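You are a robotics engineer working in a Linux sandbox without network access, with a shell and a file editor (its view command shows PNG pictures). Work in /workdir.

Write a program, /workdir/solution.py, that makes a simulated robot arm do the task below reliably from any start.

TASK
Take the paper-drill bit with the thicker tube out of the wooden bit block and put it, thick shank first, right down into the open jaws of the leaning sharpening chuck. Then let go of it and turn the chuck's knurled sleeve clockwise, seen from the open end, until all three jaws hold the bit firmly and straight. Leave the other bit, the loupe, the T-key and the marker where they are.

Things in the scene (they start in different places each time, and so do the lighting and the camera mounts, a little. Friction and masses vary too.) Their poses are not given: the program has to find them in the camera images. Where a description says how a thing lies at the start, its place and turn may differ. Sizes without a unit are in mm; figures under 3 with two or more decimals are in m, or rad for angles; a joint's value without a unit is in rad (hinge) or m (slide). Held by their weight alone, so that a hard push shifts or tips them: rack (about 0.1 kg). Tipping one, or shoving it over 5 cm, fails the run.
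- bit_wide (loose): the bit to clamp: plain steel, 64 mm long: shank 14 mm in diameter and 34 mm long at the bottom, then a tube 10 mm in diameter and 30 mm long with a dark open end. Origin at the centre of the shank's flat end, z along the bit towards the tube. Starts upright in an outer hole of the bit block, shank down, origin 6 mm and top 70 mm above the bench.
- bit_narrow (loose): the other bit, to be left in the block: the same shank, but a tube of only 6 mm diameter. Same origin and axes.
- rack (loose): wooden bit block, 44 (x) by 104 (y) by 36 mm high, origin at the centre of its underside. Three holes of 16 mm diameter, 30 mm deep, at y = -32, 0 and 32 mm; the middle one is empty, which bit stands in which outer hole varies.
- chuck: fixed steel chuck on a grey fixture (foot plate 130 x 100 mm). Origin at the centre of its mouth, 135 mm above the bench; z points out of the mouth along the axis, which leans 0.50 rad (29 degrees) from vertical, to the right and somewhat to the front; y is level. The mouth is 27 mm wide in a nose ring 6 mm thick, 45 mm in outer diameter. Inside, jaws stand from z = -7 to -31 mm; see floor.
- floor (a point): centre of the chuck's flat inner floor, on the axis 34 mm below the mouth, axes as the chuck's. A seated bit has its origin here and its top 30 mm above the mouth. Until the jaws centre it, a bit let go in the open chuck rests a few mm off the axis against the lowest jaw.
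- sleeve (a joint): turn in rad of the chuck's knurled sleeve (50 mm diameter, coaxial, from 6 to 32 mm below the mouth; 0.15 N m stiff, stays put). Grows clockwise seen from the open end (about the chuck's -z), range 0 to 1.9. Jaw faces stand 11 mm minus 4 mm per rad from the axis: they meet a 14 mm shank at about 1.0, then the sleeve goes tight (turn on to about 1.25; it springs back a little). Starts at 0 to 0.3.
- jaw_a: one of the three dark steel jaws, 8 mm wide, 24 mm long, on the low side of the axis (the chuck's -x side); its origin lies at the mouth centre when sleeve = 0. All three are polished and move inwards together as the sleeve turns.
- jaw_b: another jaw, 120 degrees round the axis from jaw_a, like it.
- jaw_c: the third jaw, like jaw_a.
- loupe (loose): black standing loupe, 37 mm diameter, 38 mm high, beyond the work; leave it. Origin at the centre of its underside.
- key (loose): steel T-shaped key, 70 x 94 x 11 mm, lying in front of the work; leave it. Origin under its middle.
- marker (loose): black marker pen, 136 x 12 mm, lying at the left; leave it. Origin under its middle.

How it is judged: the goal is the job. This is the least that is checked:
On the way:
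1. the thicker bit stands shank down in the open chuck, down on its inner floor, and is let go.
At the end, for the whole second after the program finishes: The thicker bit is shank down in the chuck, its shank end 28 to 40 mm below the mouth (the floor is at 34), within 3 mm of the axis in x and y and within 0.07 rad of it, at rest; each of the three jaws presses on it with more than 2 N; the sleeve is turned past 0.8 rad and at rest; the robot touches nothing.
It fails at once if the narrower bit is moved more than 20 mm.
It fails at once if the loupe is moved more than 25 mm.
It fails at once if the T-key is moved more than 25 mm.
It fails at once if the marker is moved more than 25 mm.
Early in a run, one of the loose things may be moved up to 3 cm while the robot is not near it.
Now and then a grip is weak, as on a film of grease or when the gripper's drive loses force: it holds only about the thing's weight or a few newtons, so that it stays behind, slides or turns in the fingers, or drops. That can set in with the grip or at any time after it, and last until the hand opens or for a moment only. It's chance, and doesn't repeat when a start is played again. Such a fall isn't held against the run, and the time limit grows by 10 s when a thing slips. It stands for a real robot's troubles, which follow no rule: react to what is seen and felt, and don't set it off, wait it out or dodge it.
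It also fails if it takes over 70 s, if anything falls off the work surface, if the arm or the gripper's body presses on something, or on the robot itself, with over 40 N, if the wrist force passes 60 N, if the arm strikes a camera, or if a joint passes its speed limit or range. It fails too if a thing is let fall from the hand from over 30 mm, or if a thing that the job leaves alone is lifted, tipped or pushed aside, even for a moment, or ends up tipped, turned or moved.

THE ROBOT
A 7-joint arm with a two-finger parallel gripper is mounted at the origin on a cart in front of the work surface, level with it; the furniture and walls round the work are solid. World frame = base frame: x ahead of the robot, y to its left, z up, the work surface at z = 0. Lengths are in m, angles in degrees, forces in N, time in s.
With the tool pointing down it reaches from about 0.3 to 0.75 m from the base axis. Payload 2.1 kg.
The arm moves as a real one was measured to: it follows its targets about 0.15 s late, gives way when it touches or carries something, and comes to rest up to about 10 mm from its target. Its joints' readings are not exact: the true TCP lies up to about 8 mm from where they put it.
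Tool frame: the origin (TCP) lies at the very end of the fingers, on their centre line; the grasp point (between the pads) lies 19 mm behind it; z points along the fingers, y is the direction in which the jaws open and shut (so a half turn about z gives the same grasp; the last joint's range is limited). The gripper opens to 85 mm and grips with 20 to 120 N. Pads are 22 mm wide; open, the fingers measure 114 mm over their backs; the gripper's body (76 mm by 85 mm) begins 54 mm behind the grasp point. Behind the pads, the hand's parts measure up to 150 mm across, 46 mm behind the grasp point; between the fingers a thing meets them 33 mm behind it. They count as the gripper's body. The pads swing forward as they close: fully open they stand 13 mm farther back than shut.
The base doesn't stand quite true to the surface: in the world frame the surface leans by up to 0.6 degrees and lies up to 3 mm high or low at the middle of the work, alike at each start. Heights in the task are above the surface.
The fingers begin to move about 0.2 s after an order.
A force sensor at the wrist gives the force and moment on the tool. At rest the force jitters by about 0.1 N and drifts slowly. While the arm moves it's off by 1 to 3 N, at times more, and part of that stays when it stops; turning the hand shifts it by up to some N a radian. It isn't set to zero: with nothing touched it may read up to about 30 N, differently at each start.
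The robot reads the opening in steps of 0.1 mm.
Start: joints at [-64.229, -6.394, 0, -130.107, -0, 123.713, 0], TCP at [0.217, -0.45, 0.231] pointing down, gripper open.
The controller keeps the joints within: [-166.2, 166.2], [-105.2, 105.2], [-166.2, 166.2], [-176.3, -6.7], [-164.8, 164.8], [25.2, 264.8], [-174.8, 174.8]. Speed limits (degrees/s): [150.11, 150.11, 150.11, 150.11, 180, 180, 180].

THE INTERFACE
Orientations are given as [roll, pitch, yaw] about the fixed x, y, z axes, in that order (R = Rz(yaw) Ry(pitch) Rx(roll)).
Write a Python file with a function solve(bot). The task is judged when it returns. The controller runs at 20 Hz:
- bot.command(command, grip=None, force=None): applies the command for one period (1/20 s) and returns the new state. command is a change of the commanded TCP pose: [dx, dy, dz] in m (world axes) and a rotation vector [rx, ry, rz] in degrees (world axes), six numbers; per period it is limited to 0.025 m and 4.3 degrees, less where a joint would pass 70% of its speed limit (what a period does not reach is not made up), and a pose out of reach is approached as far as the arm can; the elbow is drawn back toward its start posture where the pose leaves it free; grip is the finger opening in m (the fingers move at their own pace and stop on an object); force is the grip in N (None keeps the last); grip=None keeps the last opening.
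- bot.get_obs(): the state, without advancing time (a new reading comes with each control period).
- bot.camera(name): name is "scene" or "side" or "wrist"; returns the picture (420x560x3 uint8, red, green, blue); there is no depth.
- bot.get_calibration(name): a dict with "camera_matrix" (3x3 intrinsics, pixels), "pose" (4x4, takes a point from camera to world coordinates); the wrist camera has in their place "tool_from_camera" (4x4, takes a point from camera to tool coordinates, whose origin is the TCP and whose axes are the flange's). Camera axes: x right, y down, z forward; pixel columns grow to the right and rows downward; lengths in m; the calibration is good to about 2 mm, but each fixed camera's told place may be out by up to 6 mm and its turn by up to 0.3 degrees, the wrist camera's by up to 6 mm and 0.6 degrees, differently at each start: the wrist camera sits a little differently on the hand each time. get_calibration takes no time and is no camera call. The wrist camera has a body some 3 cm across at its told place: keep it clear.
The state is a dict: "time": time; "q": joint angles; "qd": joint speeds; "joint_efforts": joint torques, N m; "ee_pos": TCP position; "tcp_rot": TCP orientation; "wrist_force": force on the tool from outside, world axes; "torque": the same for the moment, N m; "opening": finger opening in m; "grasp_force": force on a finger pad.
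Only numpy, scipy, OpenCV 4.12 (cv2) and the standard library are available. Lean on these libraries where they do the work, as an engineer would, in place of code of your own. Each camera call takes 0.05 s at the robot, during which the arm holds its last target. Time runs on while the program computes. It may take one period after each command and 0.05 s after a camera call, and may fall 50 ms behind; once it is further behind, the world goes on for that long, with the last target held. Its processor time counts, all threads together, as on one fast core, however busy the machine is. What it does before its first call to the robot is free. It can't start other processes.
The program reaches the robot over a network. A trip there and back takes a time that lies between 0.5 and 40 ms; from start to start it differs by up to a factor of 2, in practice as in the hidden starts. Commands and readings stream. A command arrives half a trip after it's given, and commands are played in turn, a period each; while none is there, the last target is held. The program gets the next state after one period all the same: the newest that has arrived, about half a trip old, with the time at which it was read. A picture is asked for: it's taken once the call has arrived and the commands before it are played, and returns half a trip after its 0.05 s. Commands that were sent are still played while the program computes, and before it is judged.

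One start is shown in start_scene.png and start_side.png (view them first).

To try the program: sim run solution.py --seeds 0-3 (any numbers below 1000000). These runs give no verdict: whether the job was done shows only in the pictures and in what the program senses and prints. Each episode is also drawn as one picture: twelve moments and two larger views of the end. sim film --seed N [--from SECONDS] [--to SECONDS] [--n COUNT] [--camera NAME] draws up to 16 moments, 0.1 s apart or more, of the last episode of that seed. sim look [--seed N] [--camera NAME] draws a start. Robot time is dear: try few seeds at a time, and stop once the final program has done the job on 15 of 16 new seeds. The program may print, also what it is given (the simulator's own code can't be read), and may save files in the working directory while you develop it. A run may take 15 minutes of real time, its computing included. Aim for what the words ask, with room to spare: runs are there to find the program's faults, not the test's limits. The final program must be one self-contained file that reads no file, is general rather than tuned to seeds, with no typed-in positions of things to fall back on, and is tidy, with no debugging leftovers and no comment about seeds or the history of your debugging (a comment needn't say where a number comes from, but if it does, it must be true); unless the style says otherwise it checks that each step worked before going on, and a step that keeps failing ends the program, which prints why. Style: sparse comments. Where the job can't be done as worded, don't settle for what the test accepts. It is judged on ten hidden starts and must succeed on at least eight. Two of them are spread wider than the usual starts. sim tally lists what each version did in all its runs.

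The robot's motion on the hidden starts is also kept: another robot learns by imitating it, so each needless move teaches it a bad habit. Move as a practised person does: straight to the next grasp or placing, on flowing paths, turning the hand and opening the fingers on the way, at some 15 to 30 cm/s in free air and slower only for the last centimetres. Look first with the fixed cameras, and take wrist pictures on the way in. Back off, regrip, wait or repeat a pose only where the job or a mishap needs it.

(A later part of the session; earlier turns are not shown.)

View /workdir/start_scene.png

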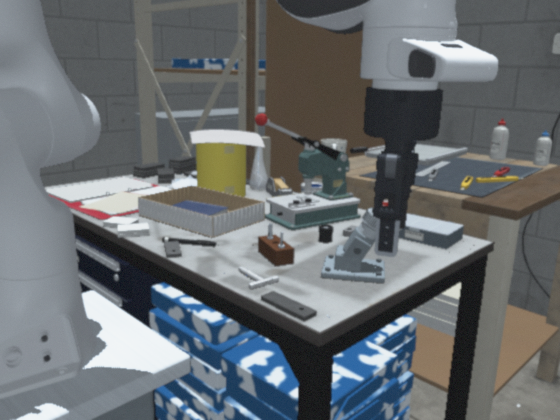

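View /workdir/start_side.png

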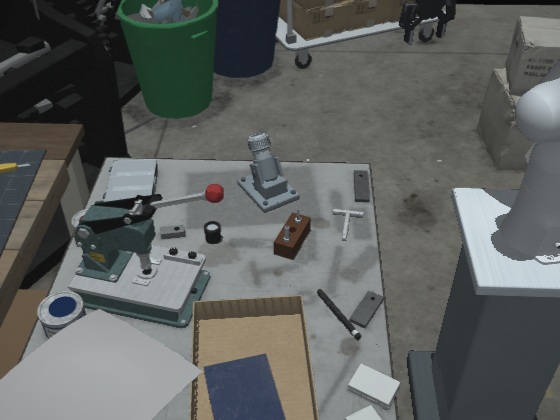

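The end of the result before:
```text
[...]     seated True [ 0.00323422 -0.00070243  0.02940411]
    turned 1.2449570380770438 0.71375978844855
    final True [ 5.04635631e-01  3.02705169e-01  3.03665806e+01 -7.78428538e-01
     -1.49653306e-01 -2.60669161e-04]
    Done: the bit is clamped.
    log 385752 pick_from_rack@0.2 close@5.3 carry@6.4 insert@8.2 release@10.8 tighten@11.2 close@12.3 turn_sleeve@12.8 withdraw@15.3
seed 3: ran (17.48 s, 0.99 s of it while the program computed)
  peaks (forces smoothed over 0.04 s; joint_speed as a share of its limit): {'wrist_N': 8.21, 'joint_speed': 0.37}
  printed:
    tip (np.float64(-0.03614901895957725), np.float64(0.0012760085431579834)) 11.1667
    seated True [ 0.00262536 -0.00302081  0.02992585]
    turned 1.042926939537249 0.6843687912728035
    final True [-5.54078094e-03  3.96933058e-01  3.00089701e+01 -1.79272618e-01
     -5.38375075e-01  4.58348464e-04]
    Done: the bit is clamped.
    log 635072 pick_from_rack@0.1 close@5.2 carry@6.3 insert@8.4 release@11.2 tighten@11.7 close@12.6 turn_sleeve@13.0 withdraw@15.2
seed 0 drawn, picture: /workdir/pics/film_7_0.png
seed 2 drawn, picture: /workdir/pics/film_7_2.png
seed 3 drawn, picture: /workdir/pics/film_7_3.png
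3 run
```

View /workdir/pics/film_7_0.png

```bash
cd /workdir; sim tally; python3 rv.py 385752; python3 rv.py 635072; python3 rv.py 229248;  python3 rv.py 229248 3.3 17 2
```

View /workdir/m1.png

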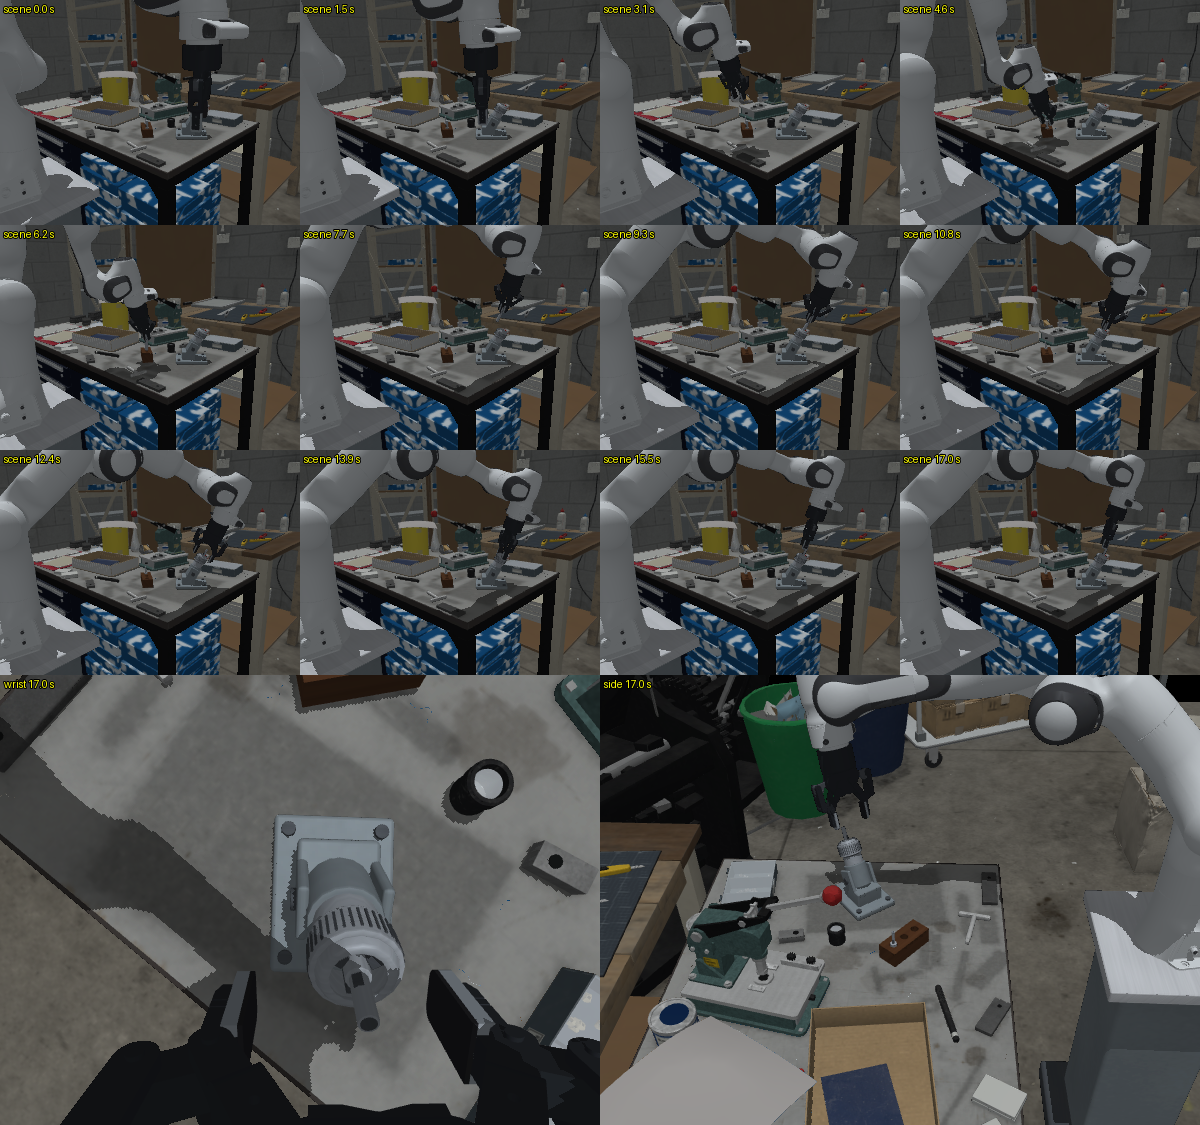

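```text
version 1, cap.py: 2 runs, on seeds 0-1; peak wrist force 0 N, highest fall 0 mm, largest shift of a thing to be left alone 0 mm
version 2, ex.py: 1 runs, on seeds 1; peak wrist force 2 N, highest fall 0 mm, largest shift of a thing to be left alone 0 mm
version 3, dev.py: 1 runs, on seeds 1; peak wrist force 13 N, highest fall 0 mm, largest shift of a thing to be left alone 2 mm
version 4, dev.py: 3 runs, on seeds 0,2-3; peak wrist force 12 N, highest fall 0 mm, largest shift of a thing to be left alone 1 mm
The program as it stands hasn't run.
0.00 <lambda>               [ 4.0 -1.5  0.4 -0.3  0.1  0.3] 0.72
0.13 chuck_outline          [ 540.0 -143.8  134.9   -0.1    0.1  -79.5] 0.73
0.13 rack_outline           [597.1 158.3  35.7   0.0  -0.1 -13.1] 0.96
3.51 rack_outline           [600.7 150.7  37.2   0.1  -0.2 -14.1] 0.94
3.51 standing_bit_outline   [591.7 119.1  71.1  -0.1  -0.2 -14.1] 0.67
4.06 rack_outline           [597.8 150.2  39.0   0.1  -0.2 -14.2] 0.91
4.06 standing_bit_outline   [589.1 118.9  72.9  -0.2  -0.2 -14.2] 0.67
4.46 rack_outline           [597.1 150.3  39.9   0.2  -0.3 -14.2] 0.92
4.46 standing_bit_outline   [588.6 119.0  73.8  -0.0  -0.1 -14.2] 0.77
4.71 rack_outline           [596.7 150.5  40.3   0.2  -0.1 -14.3] 0.85
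4.71 standing_bit_outline   [588.5 118.9  74.2   0.2   0.1 -14.3] 0.79
7.97 bit_outline            [ -1.0  -0.3  -9.9   0.4 -14.8   0.1] 0.92
7.97 chuck_outline          [ 539.6 -156.6  136.8    0.3    0.7  -79.2] 0.52
8.27 bit_outline            [ -1.3  -0.4 -10.5   0.3 -14.7   0.1] 0.77
8.27 chuck_outline          [ 537.2 -157.5  140.5    0.6    0.4  -79.3] 0.62
8.77 bit_outline            [ -1.3  -0.4 -10.6   0.5 -15.0   0.1] 0.94
8.77 chuck_outline          [ 536.4 -157.4  140.5    0.3    0.5  -80.2] 0.62
9.17 bit_outline            [ -1.1  -0.4 -10.5   0.4 -15.5   0.1] 0.84
9.17 chuck_outline          [ 536.0 -158.3  141.7   -0.2    0.9  -79.9] 0.55
10.72 bit_outline            [ -1.0  -0.3 -10.5   0.1 -16.5   0.1] 0.47
11.20 chuck_outline          [ 536.4 -158.3  141.7    0.4    1.0  -78.3] 0.51
11.20 standing_bit_outline   [ 539.3 -175.3  165.7   19.5   24.0  -76.7] 0.77
16.20 chuck_outline          [ 536.9 -158.1  137.5   -0.4   -0.1  -80.0] 0.61
16.20 standing_bit_outline   [ 539.9 -172.6  164.0   18.8   24.1  -78.1] 0.77
0.00 <lambda>               [-0.6 -0.9 -2.3 -0.0 -0.0 -0.0] 0.89
0.05 chuck_outline          [ 594.5 -163.5  135.0   -0.1    0.0  -62.5] 0.76
0.05 rack_outline           [491.4 141.8  36.0  -0.0  -0.1  -4.1] 0.99
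3.34 rack_outline           [500.6 147.0  38.6  -0.1  -0.2  -4.6] 0.94
3.34 standing_bit_outline   [502.0 179.2  72.5  -0.2  -0.3  -4.6] 0.74
3.94 rack_outline           [498.3 149.1  40.5  -0.1  -0.2  -4.8] 0.96
3.94 standing_bit_outline   [500.0 181.5  74.4  -0.2  -0.4  -4.8] 0.68
4.30 rack_outline           [497.6 149.9  40.4   0.1  -0.3  -4.8] 0.94
4.30 standing_bit_outline   [499.8 182.2  74.5  -0.2  -0.2  -4.8] 0.71
4.55 rack_outline           [497.1 150.1  40.6   0.2  -0.3  -4.7] 0.87
4.55 standing_bit_outline   [499.4 182.4  74.8  -0.0   0.0  -4.7] 0.58
8.30 bit_outline            [ -0.1  -0.2 -10.9  -0.1 -14.8   0.1] 0.85
8.30 chuck_outline          [ 596.1 -157.2  142.8   -0.7   -0.4  -63.6] 0.66
8.51 bit_outline            [ -0.3  -0.2 -10.4   0.0 -14.4   0.1] 0.94
8.51 chuck_outline          [ 596.3 -159.7  142.8   -0.5   -0.2  -63.5] 0.70
8.66 bit_outline            [ -0.3  -0.2 -10.4  -0.0 -14.4   0.1] 0.96
8.66 chuck_outline          [ 596.5 -159.8  141.9   -0.7   -0.0  -63.5] 0.68
9.42 bit_outline            [ -0.3  -0.1 -10.6  -0.1 -14.7   0.0] 0.79
9.42 chuck_outline          [ 596.6 -160.1  141.9   -0.6   -0.0  -63.4] 0.68
11.12 bit_outline            [ -0.1  -0.1 -11.0  -0.1 -16.0   0.1] 0.32
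11.66 chuck_outline          [ 596.9 -159.4  141.5   -0.5   -0.1  -63.5] 0.61
11.66 standing_bit_outline   [ 601.7 -175.4  166.6   14.5   25.5  -62.2] 0.52
16.07 chuck_outline          [ 596.3 -160.6  143.1   -1.6   -0.6  -64.0] 0.64
16.07 standing_bit_outline   [ 603.1 -172.6  169.8   14.0   24.6  -63.0] 0.62
0.00 <lambda>               [ 3.1 -2.5 -1.5 -0.3 -0.1 -0.1] 0.81
0.10 chuck_outline          [ 686.9 -131.6  135.1   -0.1    0.1  -51.1] 0.74
0.10 rack_outline           [551.4  64.4  35.7   0.0  -0.0 -38.8] 0.94
3.00 rack_outline           [563.7  54.4  39.5   0.2  -0.4 -40.2] 0.90
3.00 standing_bit_outline   [542.1  30.5  73.3  -0.1  -0.5 -40.2] 0.71
3.50 rack_outline           [562.7  56.8  40.7   0.1  -0.5 -39.9] 0.91
3.50 standing_bit_outline   [541.4  32.7  74.6  -0.3  -0.4 -40.0] 0.74
3.85 rack_outline           [562.4  57.8  40.8   0.1  -0.3 -40.0] 0.95
3.85 standing_bit_outline   [541.3  33.7  74.8  -0.4  -0.2 -40.0] 0.73
4.10 rack_outline           [561.5  57.8  41.8   0.1  -0.3 -40.0] 0.92
4.10 standing_bit_outline   [540.6  33.8  75.8  -0.4  -0.1 -40.0] 0.82
7.36 bit_outline            [ -0.7  -0.0  -9.6   0.0 -20.9   0.3] 0.76
7.36 chuck_outline          [ 692.9 -145.5  142.7   -0.4   -0.6  -52.4] 0.65
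7.66 bit_outline            [ -1.0  -0.1  -9.9  -0.0 -20.6   0.3] 0.80
7.66 chuck_outline          [ 690.9 -147.1  144.7   -0.8   -0.5  -52.7] 0.65
8.01 bit_outline            [ -0.9  -0.0  -9.6   0.0 -20.7   0.3] 0.85
8.01 chuck_outline          [ 691.8 -147.6  143.9   -1.0    0.0  -52.8] 0.77
8.57 bit_outline            [ -1.0  -0.0  -9.5  -0.1 -20.0   0.3] 0.68
8.57 chuck_outline          [ 691.8 -147.8  144.1   -0.9   -0.0  -52.7] 0.76
10.80 bit_outline            [  0.1   0.1 -10.2   0.0 -22.6   0.3] 0.43
11.27 chuck_outline          [ 691.7 -146.9  143.4   -0.9   -0.0  -52.7] 0.59
11.27 standing_bit_outline   [ 702.7 -159.5  167.1   11.5   26.0  -51.7] 0.58
15.57 chuck_outline          [ 692.1 -147.0  143.8   -1.1   -0.9  -52.9] 0.67
15.57 standing_bit_outline   [ 701.2 -157.8  169.8   12.0   26.3  -51.9] 0.66
3.35 [484.6  21.1 171.0] h-95.9 err [ 5.3  1.8 -3.6 -0.4 -0.1  1.8] F [-2.4 -1.3 -0.2] Fa -0.3 M -0.14 q7 -22.0 op 36.0 gf 0
3.45 [492.8  27.5 161.9] h-103.9 err [ 5.6  1.2 -3.2 -0.4 -0.0  1.7] F [-2.3 -0.4  0.4] Fa -0.1 M -0.13 q7 -22.0 op 36.0 gf 0
3.60 [502.3  29.4 143.2] h-118.5 err [ 4.6 -0.6 -5.1 -0.5  0.2  1.2] F [-2.6 -1.0 -1.5] Fa -1.8 M -0.18 q7 -21.0 op 36.0 gf 0
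3.70 [508.8  30.9 130.6] h-128.4 err [ 4.2  0.4 -5.8 -0.4  0.2  1.0] F [-2.3 -1.4 -0.4] Fa -0.5 M -0.18 q7 -20.2 op 36.0 gf 0
3.80 [515.7  31.6 118.9] h-137.0 err [ 4.3  1.0 -5.4 -0.2  0.2  0.8] F [-1.9 -1.1 -0.2] Fa -0.3 M -0.16 q7 -19.6 op 36.0 gf 0
3.95 [524.6  29.9 101.3] h-149.6 err [ 3.6 -0.8 -5.8 -0.1  0.2  0.5] F [-2.0 -0.9 -1.2] Fa -1.3 M -0.21 q7 -18.3 op 36.0 gf 0
4.05 [529.2  30.3  91.0] h-157.5 err [ 2.8 -0.5 -6.0 -0.1  0.3  0.4] F [-2.0 -1.5 -0.8] Fa -0.7 M -0.19 q7 -17.5 op 36.0 gf 0
4.21 [534.8  33.7  79.3] h-167.6 err [ 1.9  2.1 -4.8  0.1  0.1  0.3] F [-1.7 -1.0 -0.7] Fa -0.7 M -0.17 q7 -16.6 op 36.0 gf 0
4.31 [537.1  33.7  73.9] h-171.7 err [ 1.4  1.7 -3.8  0.1  0.1  0.2] F [-2.2 -0.9 -0.9] Fa -1.1 M -0.17 q7 -16.3 op 36.0 gf 0
4.41 [539.3  32.9  69.0] h-175.1 err [ 1.1  0.4 -2.8  0.1  0.1  0.1] F [-2.6 -0.9 -0.5] Fa -0.9 M -0.20 q7 -16.1 op 36.0 gf 0
4.51 [541.1  33.4  64.1] h-179.2 err [ 0.7  0.4 -2.4  0.1  0.1  0.1] F [-2.0 -1.2 -0.9] Fa -0.9 M -0.20 q7 -15.8 op 36.0 gf 0
4.61 [542.3  34.5  59.8] h-183.0 err [ 0.2  0.9 -2.3  0.1  0.1  0.1] F [-2.1 -0.7 -0.8] Fa -1.0 M -0.18 q7 -15.4 op 36.0 gf 0
4.71 [543.2  34.0  57.1] h-185.0 err [ 0.0 -0.0 -2.0  0.1  0.1 -0.1] F [-2.3 -1.2 -0.7] Fa -0.9 M -0.19 q7 -15.2 op 36.0 gf 0
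4.81 [543.8  32.6  55.8] h-185.4 err [-0.1 -1.6 -1.4  0.0  0.1 -0.0] F [-2.3 -1.5 -0.9] Fa -0.9 M -0.21 q7 -15.2 op 36.0 gf 0
4.91 [544.1  32.6  55.7] h-185.4 err [-0.1 -1.7 -0.6 -0.1  0.0  0.3] F [-2.1 -1.2 -0.6] Fa -0.7 M -0.19 q7 -15.2 op 36.0 gf 0
5.01 [544.5  33.1  56.0] h-185.2 err [ 0.1 -1.3  0.1 -0.1 -0.0  0.3] F [-2.1 -1.1 -0.8] Fa -0.9 M -0.18 q7 -15.0 op 22.7 gf 0
5.11 [544.7  33.4  56.2] h-185.1 err [ 0.3 -1.0  0.4 -0.1 -0.0  0.3] F [-2.9 -1.2  0.1] Fa -0.3 M -0.20 q7 -14.8 op 8.2 gf 42
5.21 [544.8  33.4  56.2] h-185.1 err [ 0.3 -1.0  0.6 -0.1 -0.0  0.3] F [-2.4 -1.3 -1.0] Fa -1.1 M -0.22 q7 -14.6 op 8.2 gf 40
5.31 [544.9  33.5  56.3] h-185.0 err [ 0.4 -0.9  0.6 -0.1 -0.0  0.3] F [-2.3 -1.3 -1.5] Fa -1.5 M -0.21 q7 -14.4 op 8.2 gf 40
5.41 [545.5  33.8  56.8] h-184.5 err [ 1.0 -0.6  0.6 -0.1 -0.1  0.2] F [-2.2 -0.8 -1.6] Fa -1.8 M -0.19 q7 -14.2 op 9.4 gf 11
5.51 [545.6  33.9  57.9] h-183.5 err [ 1.0 -0.6  0.2 -0.1 -0.1  0.2] F [-2.3 -1.3 -1.6] Fa -1.6 M -0.22 q7 -14.1 op 9.4 gf 11
5.61 [545.2  33.7  60.6] h-181.2 err [ 0.7 -0.7  0.1 -0.1 -0.1  0.1] F [-2.3 -0.9 -1.9] Fa -2.0 M -0.22 q7 -14.0 op 9.4 gf 11
5.71 [545.4  33.7  65.9] h-176.5 err [ 0.9 -0.7  1.1 -0.1 -0.1  0.2] F [-1.9 -1.8 -1.4] Fa -1.1 M -0.22 q7 -14.0 op 9.4 gf 11
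5.81 [545.6  34.2  72.3] h-170.8 err [ 1.1 -0.2  2.5 -0.1 -0.1  0.2] F [-1.8 -1.2 -1.3] Fa -1.2 M -0.19 q7 -13.9 op 9.4 gf 11
5.91 [545.0  34.7  78.4] h-165.8 err [ 0.5  0.3  2.9 -0.2 -0.1  0.3] F [-2.0 -1.4 -1.3] Fa -1.2 M -0.22 q7 -13.8 op 9.4 gf 11
6.01 [544.3  34.9  84.1] h-161.0 err [-0.2  0.5  2.8 -0.2 -0.0  0.4] F [-2.0 -0.7 -1.5] Fa -1.6 M -0.21 q7 -13.7 op 9.4 gf 11
6.11 [543.4  34.5  91.3] h-154.8 err [-0.4  0.2  3.2 -0.3 -0.0  0.3] F [-1.9 -0.8 -1.9] Fa -1.9 M -0.20 q7 -13.7 op 9.4 gf 11
6.21 [541.2  33.6 101.3] h-146.2 err [-0.7 -0.4  4.5 -0.0  0.1 -0.3] F [-2.4 -1.5 -1.8] Fa -1.7 M -0.21 q7 -13.8 op 9.4 gf 11
6.31 [536.9  32.7 114.2] h-135.6 err [-1.5 -0.7  5.9  0.1  0.1 -0.6] F [-2.6 -1.6 -2.1] Fa -2.1 M -0.20 q7 -14.2 op 9.4 gf 11
6.41 [531.4  31.4 129.7] h-123.0 err [-2.1 -1.1  7.4  0.1  0.2 -0.5] F [-2.7 -1.0 -1.7] Fa -1.9 M -0.23 q7 -15.2 op 9.4 gf 11
6.51 [528.9  28.9 145.9] h-108.4 err [-0.6 -1.3  8.6  0.1  0.3 -0.4] F [-4.6 -0.5 -1.5] Fa -2.5 M -0.19 q7 -16.5 op 9.4 gf 11
6.61 [532.1  22.1 160.1] h-92.4 err [ 3.0 -3.1  9.2  0.3  0.4 -0.3] F [-3.4 -0.5 -0.8] Fa -1.5 M -0.19 q7 -18.8 op 9.4 gf 11
6.71 [538.4  12.6 169.5] h-78.8 err [ 4.8 -4.4  7.7  0.5  0.8 -0.1] F [-1.9 -0.4 -0.1] Fa -0.5 M -0.19 q7 -22.0 op 9.4 gf 11
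6.81 [548.2   0.8 175.9] h-66.1 err [ 4.9 -4.5  5.7  0.8  1.2  0.1] F [-2.7 -1.1 -1.3] Fa -1.6 M -0.21 q7 -25.4 op 9.4 gf 11
6.91 [563.1 -14.6 182.0] h-50.8 err [ 6.1 -5.7  5.5  0.9  1.2  0.1] F [-3.3 -0.0 -0.2] Fa -1.1 M -0.22 q7 -28.4 op 9.4 gf 11
7.01 [579.5 -32.2 186.9] h-35.4 err [ 7.2 -7.9  4.8  1.0  1.2  0.1] F [-2.6 -1.1 -0.1] Fa -0.4 M -0.23 q7 -30.9 op 9.4 gf 11
7.11 [596.1 -49.4 190.1] h-21.6 err [ 7.5 -9.2  2.9  1.0  1.1  0.1] F [-2.6 -0.6 -0.4] Fa -0.9 M -0.26 q7 -32.9 op 9.4 gf 11
7.21 [613.4 -65.3 193.5] h-7.9 err [ 8.2 -8.9  1.3  1.0  1.0  0.1] F [-2.6 -0.7 -0.7] Fa -1.1 M -0.24 q7 -34.2 op 9.4 gf 11
7.31 [630.9 -81.0 198.3] h7.0 err [ 8.9 -8.4  1.2  1.0  0.8  0.1] F [-2.0 -0.4 -0.7] Fa -1.0 M -0.24 q7 -35.0 op 9.4 gf 11
7.46 [ 656.0 -105.9  206.4] h30.4 err [ 8.7 -8.8  2.1  0.9  0.7  0.0] F [-1.6 -0.6  0.4] Fa 0.1 M -0.27 q7 -35.4 op 9.4 gf 11
7.56 [ 669.7 -119.7  208.9] h41.5 err [ 5.6 -6.2 -0.3  0.7  0.4  0.1] F [-2.2 -0.6 -1.3] Fa -1.6 M -0.28 q7 -35.4 op 9.4 gf 11
7.66 [ 683.5 -131.8  213.2] h53.7 err [ 3.0 -1.8 -1.1  0.5  0.0  0.3] F [-3.0 -0.7 -1.4] Fa -1.9 M -0.25 q7 -35.2 op 9.4 gf 11
7.81 [ 703.7 -153.7  223.4] h76.4 err [ 1.7 -0.7  1.6  0.2 -0.4  0.0] F [-0.7 -1.5  0.4] Fa 0.7 M -0.30 q7 -33.9 op 9.4 gf 11
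7.91 [ 709.8 -163.4  223.2] h81.4 err [-2.3  1.4 -1.6 -0.0 -0.6 -0.0] F [-2.1 -0.7  0.5] Fa 0.1 M -0.30 q7 -33.5 op 9.4 gf 11
8.01 [ 713.4 -169.2  220.7] h82.4 err [-4.7  3.1 -4.7 -0.3 -0.7 -0.2] F [-2.3 -1.8 -0.9] Fa -0.8 M -0.30 q7 -33.3 op 9.4 gf 11
8.17 [ 715.8 -172.5  216.4] h80.4 err [-4.9  3.5 -4.8 -0.6 -1.0 -0.3] F [-2.5 -1.1 -0.8] Fa -1.0 M -0.29 q7 -33.2 op 9.4 gf 10
8.27 [ 715.8 -171.6  215.7] h79.5 err [-3.9  3.6 -0.7 -0.4 -1.2 -0.3] F [-2.4 -0.9 -0.1] Fa -0.4 M -0.29 q7 -33.2 op 9.4 gf 10
8.37 [ 715.4 -170.4  213.5] h76.9 err [-2.7  3.2  2.7  0.0 -1.2 -0.3] F [-2.5 -1.9  0.6] Fa 0.5 M -0.29 q7 -33.2 op 9.4 gf 10
8.47 [ 713.2 -168.0  205.9] h68.7 err [-3.1  3.6  1.0  0.4 -0.7 -0.2] F [-3.1 -1.3 -0.1] Fa -0.5 M -0.28 q7 -33.2 op 9.4 gf 10
8.57 [ 711.9 -166.6  196.0] h59.1 err [-2.7  3.1 -3.6  0.2 -0.2  0.1] F [-2.0 -1.2 -1.3] Fa -1.3 M -0.28 q7 -33.2 op 9.4 gf 10
8.80 [ 711.7 -165.8  187.3] h51.0 err [-0.6  1.3 -4.8 -0.4 -0.0  0.6] F [-1.9 -0.8 -0.1] Fa -0.4 M -0.26 q7 -33.2 op 9.4 gf 10
8.90 [ 711.7 -166.3  187.7] h51.6 err [-0.1  0.4 -2.8 -0.2 -0.2  0.5] F [-2.3 -1.1 -0.4] Fa -0.6 M -0.27 q7 -33.2 op 9.4 gf 10
9.00 [ 711.6 -167.0  188.2] h52.2 err [ 0.2 -0.8 -1.0  0.1 -0.3  0.4] F [-2.5 -1.5  0.1] Fa -0.1 M -0.28 q7 -33.2 op 9.4 gf 10
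9.10 [ 711.8 -165.9  186.9] h50.7 err [ 1.0 -0.5 -0.5  0.3 -0.4  0.3] F [-2.7 -1.5  0.1] Fa -0.1 M -0.28 q7 -33.2 op 9.4 gf 10
9.20 [ 712.2 -163.3  183.0] h46.4 err [ 2.4  1.0 -1.7  0.4 -0.4  0.3] F [-2.2 -1.4 -0.3] Fa -0.4 M -0.26 q7 -33.2 op 9.4 gf 10
9.30 [ 711.9 -161.3  178.1] h41.3 err [ 3.3  1.6 -3.1  0.5 -0.4  0.2] F [-2.2 -1.0 -0.7] Fa -0.9 M -0.29 q7 -33.2 op 9.4 gf 10
9.40 [ 710.7 -160.3  174.3] h37.1 err [ 3.4  0.9 -2.9  0.5 -0.3 -0.0] F [-2.6 -1.2 -0.0] Fa -0.3 M -0.28 q7 -33.2 op 9.4 gf 10
9.50 [ 708.9 -158.8  171.2] h33.4 err [ 3.0  0.6 -1.8  0.6 -0.3 -0.2] F [-2.5 -1.2 -0.1] Fa -0.4 M -0.28 q7 -33.2 op 9.4 gf 10
9.60 [ 706.9 -156.4  167.6] h28.7 err [ 2.4  1.3 -1.3  0.6 -0.2 -0.3] F [-1.8 -1.4  0.5] Fa 0.4 M -0.28 q7 -33.2 op 9.4 gf 10
9.70 [ 705.0 -154.2  163.3] h23.6 err [ 1.9  1.9 -1.7  0.5 -0.0 -0.3] F [-2.2 -0.8 -0.5] Fa -0.8 M -0.28 q7 -33.2 op 9.4 gf 10
9.80 [ 703.4 -153.1  159.6] h19.4 err [ 1.4  1.6 -2.0  0.4  0.1 -0.3] F [-2.3 -0.8 -0.4] Fa -0.7 M -0.28 q7 -33.2 op 9.4 gf 10
9.90 [ 701.9 -152.5  157.0] h16.5 err [ 0.9  0.9 -1.7  0.3  0.1 -0.4] F [-2.6 -0.9 -0.4] Fa -0.8 M -0.28 q7 -33.2 op 9.4 gf 10
10.00 [ 700.7 -151.5  155.1] h14.1 err [ 0.5  0.9 -1.1  0.3  0.2 -0.5] F [-2.4 -0.8 -0.4] Fa -0.7 M -0.27 q7 -33.2 op 9.4 gf 10
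10.10 [ 699.6 -150.3  152.9] h11.3 err [ 0.2  1.2 -1.0  0.2  0.2 -0.4] F [-2.1 -0.9 -0.3] Fa -0.5 M -0.27 q7 -33.2 op 9.4 gf 10
10.20 [ 698.8 -149.5  150.9] h9.1 err [ 0.0  1.1 -1.0  0.2  0.2 -0.4] F [-2.4 -0.7 -0.5] Fa -0.9 M -0.27 q7 -33.2 op 9.4 gf 10
10.30 [ 698.2 -149.3  149.6] h7.7 err [-0.1  0.7 -0.8  0.1  0.2 -0.4] F [-2.0 -1.4  1.0] Fa 0.8 M -0.26 q7 -33.2 op 9.4 gf 11
10.40 [ 698.1 -149.3  149.6] h7.7 err [ 0.2  0.2  0.3  0.1  0.2 -0.5] F [-2.0 -1.3  0.4] Fa 0.2 M -0.27 q7 -33.2 op 9.4 gf 10
10.50 [ 697.6 -149.3  149.6] h7.5 err [-0.1  0.0  0.8  0.1  0.2 -0.4] F [-1.7 -1.6  1.0] Fa 1.0 M -0.30 q7 -33.2 op 9.4 gf 11
10.60 [ 697.1 -149.2  149.7] h7.5 err [-0.6 -0.0  1.2  0.1  0.2 -0.3] F [-1.6 -1.7  0.8] Fa 0.9 M -0.30 q7 -33.2 op 9.4 gf 11
10.70 [ 696.7 -149.1  149.9] h7.4 err [-0.9  0.1  1.5  0.1  0.2 -0.2] F [-1.6 -1.6  0.8] Fa 0.9 M -0.30 q7 -33.2 op 9.4 gf 11
10.80 [ 696.6 -149.0  150.0] h7.5 err [-0.9  0.1  1.6  0.1  0.2 -0.2] F [-1.9 -1.6  0.3] Fa 0.3 M -0.30 q7 -33.2 op 9.4 gf 11
11.02 [ 696.6 -148.8  150.1] h7.5 err [-0.1  0.2  0.1 -0.0 -0.0  0.1] F [-1.8 -1.3  0.1] Fa 0.1 M -0.28 q7 -33.2 op 9.4 gf 11
11.12 [ 696.6 -148.8  150.3] h7.7 err [-0.0  0.2  0.3  0.0 -0.0  0.1] F [-2.4 -1.1 -0.4] Fa -0.6 M -0.27 q7 -33.2 op 9.4 gf 10
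11.22 [ 696.8 -148.7  150.8] h8.1 err [ 0.1  0.4  0.8  0.1 -0.1  0.1] F [-2.5 -0.9  0.1] Fa -0.3 M -0.24 q7 -33.2 op 22.7 gf 0
11.42 [ 696.9 -148.7  151.8] h9.0 err [ 0.3  0.3  1.8  0.1 -0.2  0.1] F [-2.4 -1.2  0.3] Fa -0.0 M -0.25 q7 -33.2 op 52.5 gf 0
11.52 [ 696.8 -148.9  151.6] h8.9 err [ 0.1  0.1  1.7  0.0 -0.2  0.2] F [-2.4 -1.2  0.6] Fa 0.3 M -0.25 q7 -33.2 op 66.9 gf 0
11.62 [ 695.1 -148.8  150.0] h7.0 err [-1.3  0.0  0.5 -0.0  0.0  0.2] F [-2.5 -1.4  0.4] Fa 0.2 M -0.22 q7 -33.1 op 68.0 gf 0
11.72 [ 691.3 -149.1  147.5] h3.8 err [-4.5 -0.8 -0.7 -0.7  0.5  0.4] F [-2.7 -1.8  0.4] Fa 0.2 M -0.24 q7 -32.5 op 68.0 gf 0
11.82 [ 689.7 -146.5  146.5] h1.5 err [-5.0  0.9  0.7 -0.9  0.7  0.5] F [-3.0 -1.4  0.8] Fa 0.4 M -0.21 q7 -31.7 op 68.0 gf 0
11.92 [ 689.0 -143.4  144.3] h-1.7 err [-4.0  2.5  2.1 -0.9  0.7  0.6] F [-1.7 -0.9  1.5] Fa 1.2 M -0.18 q7 -30.7 op 68.0 gf 0
12.02 [ 687.5 -142.5  138.8] h-7.4 err [-3.7  1.8  0.8 -0.8  0.8  0.6] F [-2.3 -1.3  0.4] Fa 0.2 M -0.18 q7 -29.8 op 68.0 gf 0
12.12 [ 686.5 -142.2  132.2] h-13.7 err [-2.9  0.7 -2.0 -0.5  0.8  0.5] F [-2.0 -1.4  0.5] Fa 0.4 M -0.18 q7 -29.1 op 68.0 gf 0
12.22 [ 686.2 -141.3  127.6] h-18.1 err [-1.9  0.4 -3.5 -0.3  0.7  0.3] F [-2.1 -1.2  0.4] Fa 0.2 M -0.16 q7 -28.7 op 68.0 gf 0
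12.32 [ 686.1 -140.7  126.1] h-19.8 err [-1.1  0.2 -3.2  0.1  0.4  0.1] F [-2.1 -1.3  0.7] Fa 0.5 M -0.17 q7 -28.5 op 68.0 gf 0
12.42 [ 685.3 -140.4  124.7] h-21.3 err [-1.5  0.2 -3.6  0.3  0.3  0.0] F [-2.7 -0.8  0.3] Fa -0.2 M -0.16 q7 -28.5 op 68.0 gf 0
12.52 [ 685.5 -140.4  124.9] h-21.1 err [-1.1 -0.1 -3.0  0.3  0.1 -0.0] F [-2.4 -0.7  0.3] Fa -0.1 M -0.18 q7 -28.5 op 54.9 gf 0
12.62 [ 685.5 -139.9  126.6] h-19.7 err [-1.0  0.4 -1.1  0.4  0.1  0.1] F [-2.4  2.0 -4.5] Fa -5.4 M -0.08 q7 -28.5 op 47.9 gf 68
12.72 [ 685.4 -139.8  126.6] h-19.8 err [-1.0  0.4 -1.0  0.4  0.1  0.1] F [-1.3 -0.7 -2.5] Fa -2.3 M -0.20 q7 -28.5 op 47.9 gf 69
12.82 [ 685.4 -139.8  126.6] h-19.8 err [-1.0  0.4 -0.9  0.5  0.1  0.1] F [-1.1 -1.1 -1.0] Fa -0.8 M -0.08 q7 -28.3 op 47.9 gf 69
12.92 [ 685.5 -139.7  126.5] h-19.8 err [-0.9  0.5 -1.0  0.6  0.1  0.1] F [-3.4 -1.7  1.0] Fa 0.5 M -0.00 q7 -27.5 op 47.9 gf 69
13.02 [ 685.6 -139.5  126.6] h-19.9 err [-0.8  0.8 -0.9  1.0  0.0  0.3] F [-4.8 -3.1  1.9] Fa 1.4 M -0.01 q7 -25.8 op 47.9 gf 69
13.12 [ 685.6 -139.3  126.7] h-19.9 err [-0.8  0.9 -0.8  1.2  0.0  0.6] F [-6.0 -2.9  2.5] Fa 1.5 M -0.01 q7 -23.0 op 47.9 gf 69
13.22 [ 685.6 -139.1  126.8] h-19.8 err [-0.8  1.1 -0.7  1.2  0.1  0.8] F [-5.8 -4.2  2.4] Fa 2.0 M -0.07 q7 -18.9 op 47.9 gf 69
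13.32 [ 685.7 -139.0  126.9] h-19.7 err [-0.8  1.2 -0.6  1.0  0.2  0.8] F [-5.2 -4.7  1.9] Fa 1.9 M -0.11 q7 -14.0 op 47.9 gf 69
13.42 [ 685.7 -138.8  127.1] h-19.6 err [-0.7  1.4 -0.4  1.0  0.4  0.8] F [-4.6 -3.9  2.4] Fa 2.2 M -0.11 q7 -8.8 op 47.9 gf 69
13.52 [ 685.7 -138.6  127.1] h-19.7 err [-0.7  1.6 -0.4  1.0  0.4  0.7] F [-4.5 -3.6  2.6] Fa 2.4 M -0.10 q7 -3.6 op 47.9 gf 69
13.62 [ 685.8 -138.4  127.3] h-19.6 err [-0.6  1.8 -0.2  1.1  0.3  0.6] F [-4.5 -3.8  2.4] Fa 2.2 M -0.09 q7 1.8 op 47.9 gf 69
13.72 [ 686.0 -138.3  127.5] h-19.4 err [-0.4  1.9 -0.0  1.0  0.2  0.5] F [-3.7 -2.8 -1.4] Fa -1.3 M -0.09 q7 7.1 op 47.9 gf 69
13.82 [ 686.0 -138.2  127.5] h-19.4 err [-0.4  2.1  0.0  0.9  0.1  0.5] F [-2.1 -3.8 -1.8] Fa -0.8 M -0.06 q7 12.1 op 47.9 gf 69
13.92 [ 686.0 -138.1  127.5] h-19.5 err [-0.4  2.1 -0.0  0.7  0.3  0.5] F [-2.4 -3.4  0.8] Fa 1.3 M 0.01 q7 16.8 op 47.9 gf 69
14.02 [ 686.1 -138.1  127.5] h-19.4 err [-0.3  2.1 -0.0  0.5  0.4  0.5] F [-3.0 -3.0  1.5] Fa 1.5 M 0.07 q7 20.9 op 47.9 gf 69
14.12 [ 686.2 -138.1  127.5] h-19.4 err [-0.3  2.2  0.0  0.5  0.5  0.5] F [-2.7 -2.6  1.3] Fa 1.3 M 0.22 q7 24.4 op 47.9 gf 69
14.22 [ 686.2 -138.0  127.6] h-19.3 err [-0.2  2.2  0.1  0.7  0.5  0.6] F [-2.7 -2.4  1.0] Fa 1.0 M 0.36 q7 27.5 op 47.9 gf 69
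14.32 [ 686.3 -137.9  127.6] h-19.3 err [-0.1  2.3  0.1  0.8  0.5  0.8] F [-3.3 -2.2  1.2] Fa 1.0 M 0.48 q7 30.3 op 47.9 gf 69
14.42 [ 686.3 -137.9  127.7] h-19.3 err [-0.1  2.3  0.2  1.0  0.5  1.1] F [-3.2 -2.4  0.9] Fa 0.8 M 0.58 q7 33.1 op 47.9 gf 69
14.52 [ 686.4 -137.8  127.6] h-19.3 err [ 0.1  0.1 -0.0 -0.7  1.0 -2.1] F [-4.4 -2.7  2.2] Fa 1.7 M 0.61 q7 35.7 op 47.9 gf 69
14.62 [ 686.3 -137.9  127.6] h-19.3 err [-0.0 -0.0 -0.0 -0.6  1.1 -1.7] F [-4.5 -1.8  2.1] Fa 1.2 M 0.35 q7 35.4 op 47.9 gf 69
14.72 [ 684.9 -137.9  125.7] h-21.4 err [-1.4  0.0 -1.9 -0.7  1.4 -1.3] F [-0.7 -0.3  0.4] Fa 0.3 M 0.05 q7 35.2 op 60.9 gf 0
14.82 [ 684.3 -138.0  124.6] h-22.5 err [-2.0 -0.1 -3.0 -0.9  1.6 -1.0] F [-1.1  0.5 -0.1] Fa -0.6 M 0.06 q7 35.0 op 68.0 gf 0
14.92 [ 686.0 -138.9  125.9] h-20.6 err [-0.3 -0.9 -2.2 -0.7  0.9  0.3] F [-0.8  0.1 -0.2] Fa -0.4 M 0.05 q7 33.7 op 68.0 gf 0
15.02 [ 685.8 -140.9  129.3] h-16.9 err [-0.2 -2.3 -0.8 -0.5  0.7  0.3] F [-0.7 -0.2 -0.4] Fa -0.5 M 0.06 q7 33.4 op 68.0 gf 0
15.12 [ 683.8 -142.8  134.9] h-11.8 err [-1.3 -2.7  0.4 -0.1  0.7  0.1] F [-0.6  0.2  0.1] Fa -0.1 M 0.05 q7 33.4 op 68.0 gf 0
15.22 [ 683.1 -144.6  143.5] h-3.7 err [-0.8 -2.3  1.8  0.2  0.5  0.2] F [-0.5  0.1 -0.5] Fa -0.6 M 0.06 q7 33.2 op 68.0 gf 0
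15.32 [ 683.5 -147.0  154.9] h7.3 err [ 1.1 -1.9  4.0  0.3  0.1  0.1] F [-0.9 -0.0  0.4] Fa 0.1 M 0.04 q7 33.2 op 68.0 gf 0
15.42 [ 682.5 -149.3  164.6] h16.5 err [ 1.6 -1.4  4.8  0.3 -0.0  0.0] F [-0.6 -0.3  1.6] Fa 1.4 M 0.05 q7 33.1 op 68.0 gf 0
15.52 [ 681.0 -151.1  170.7] h22.2 err [ 1.3 -0.9  3.7  0.4 -0.1  0.0] F [-1.1 -0.1  0.8] Fa 0.5 M 0.04 q7 33.1 op 68.0 gf 0
```

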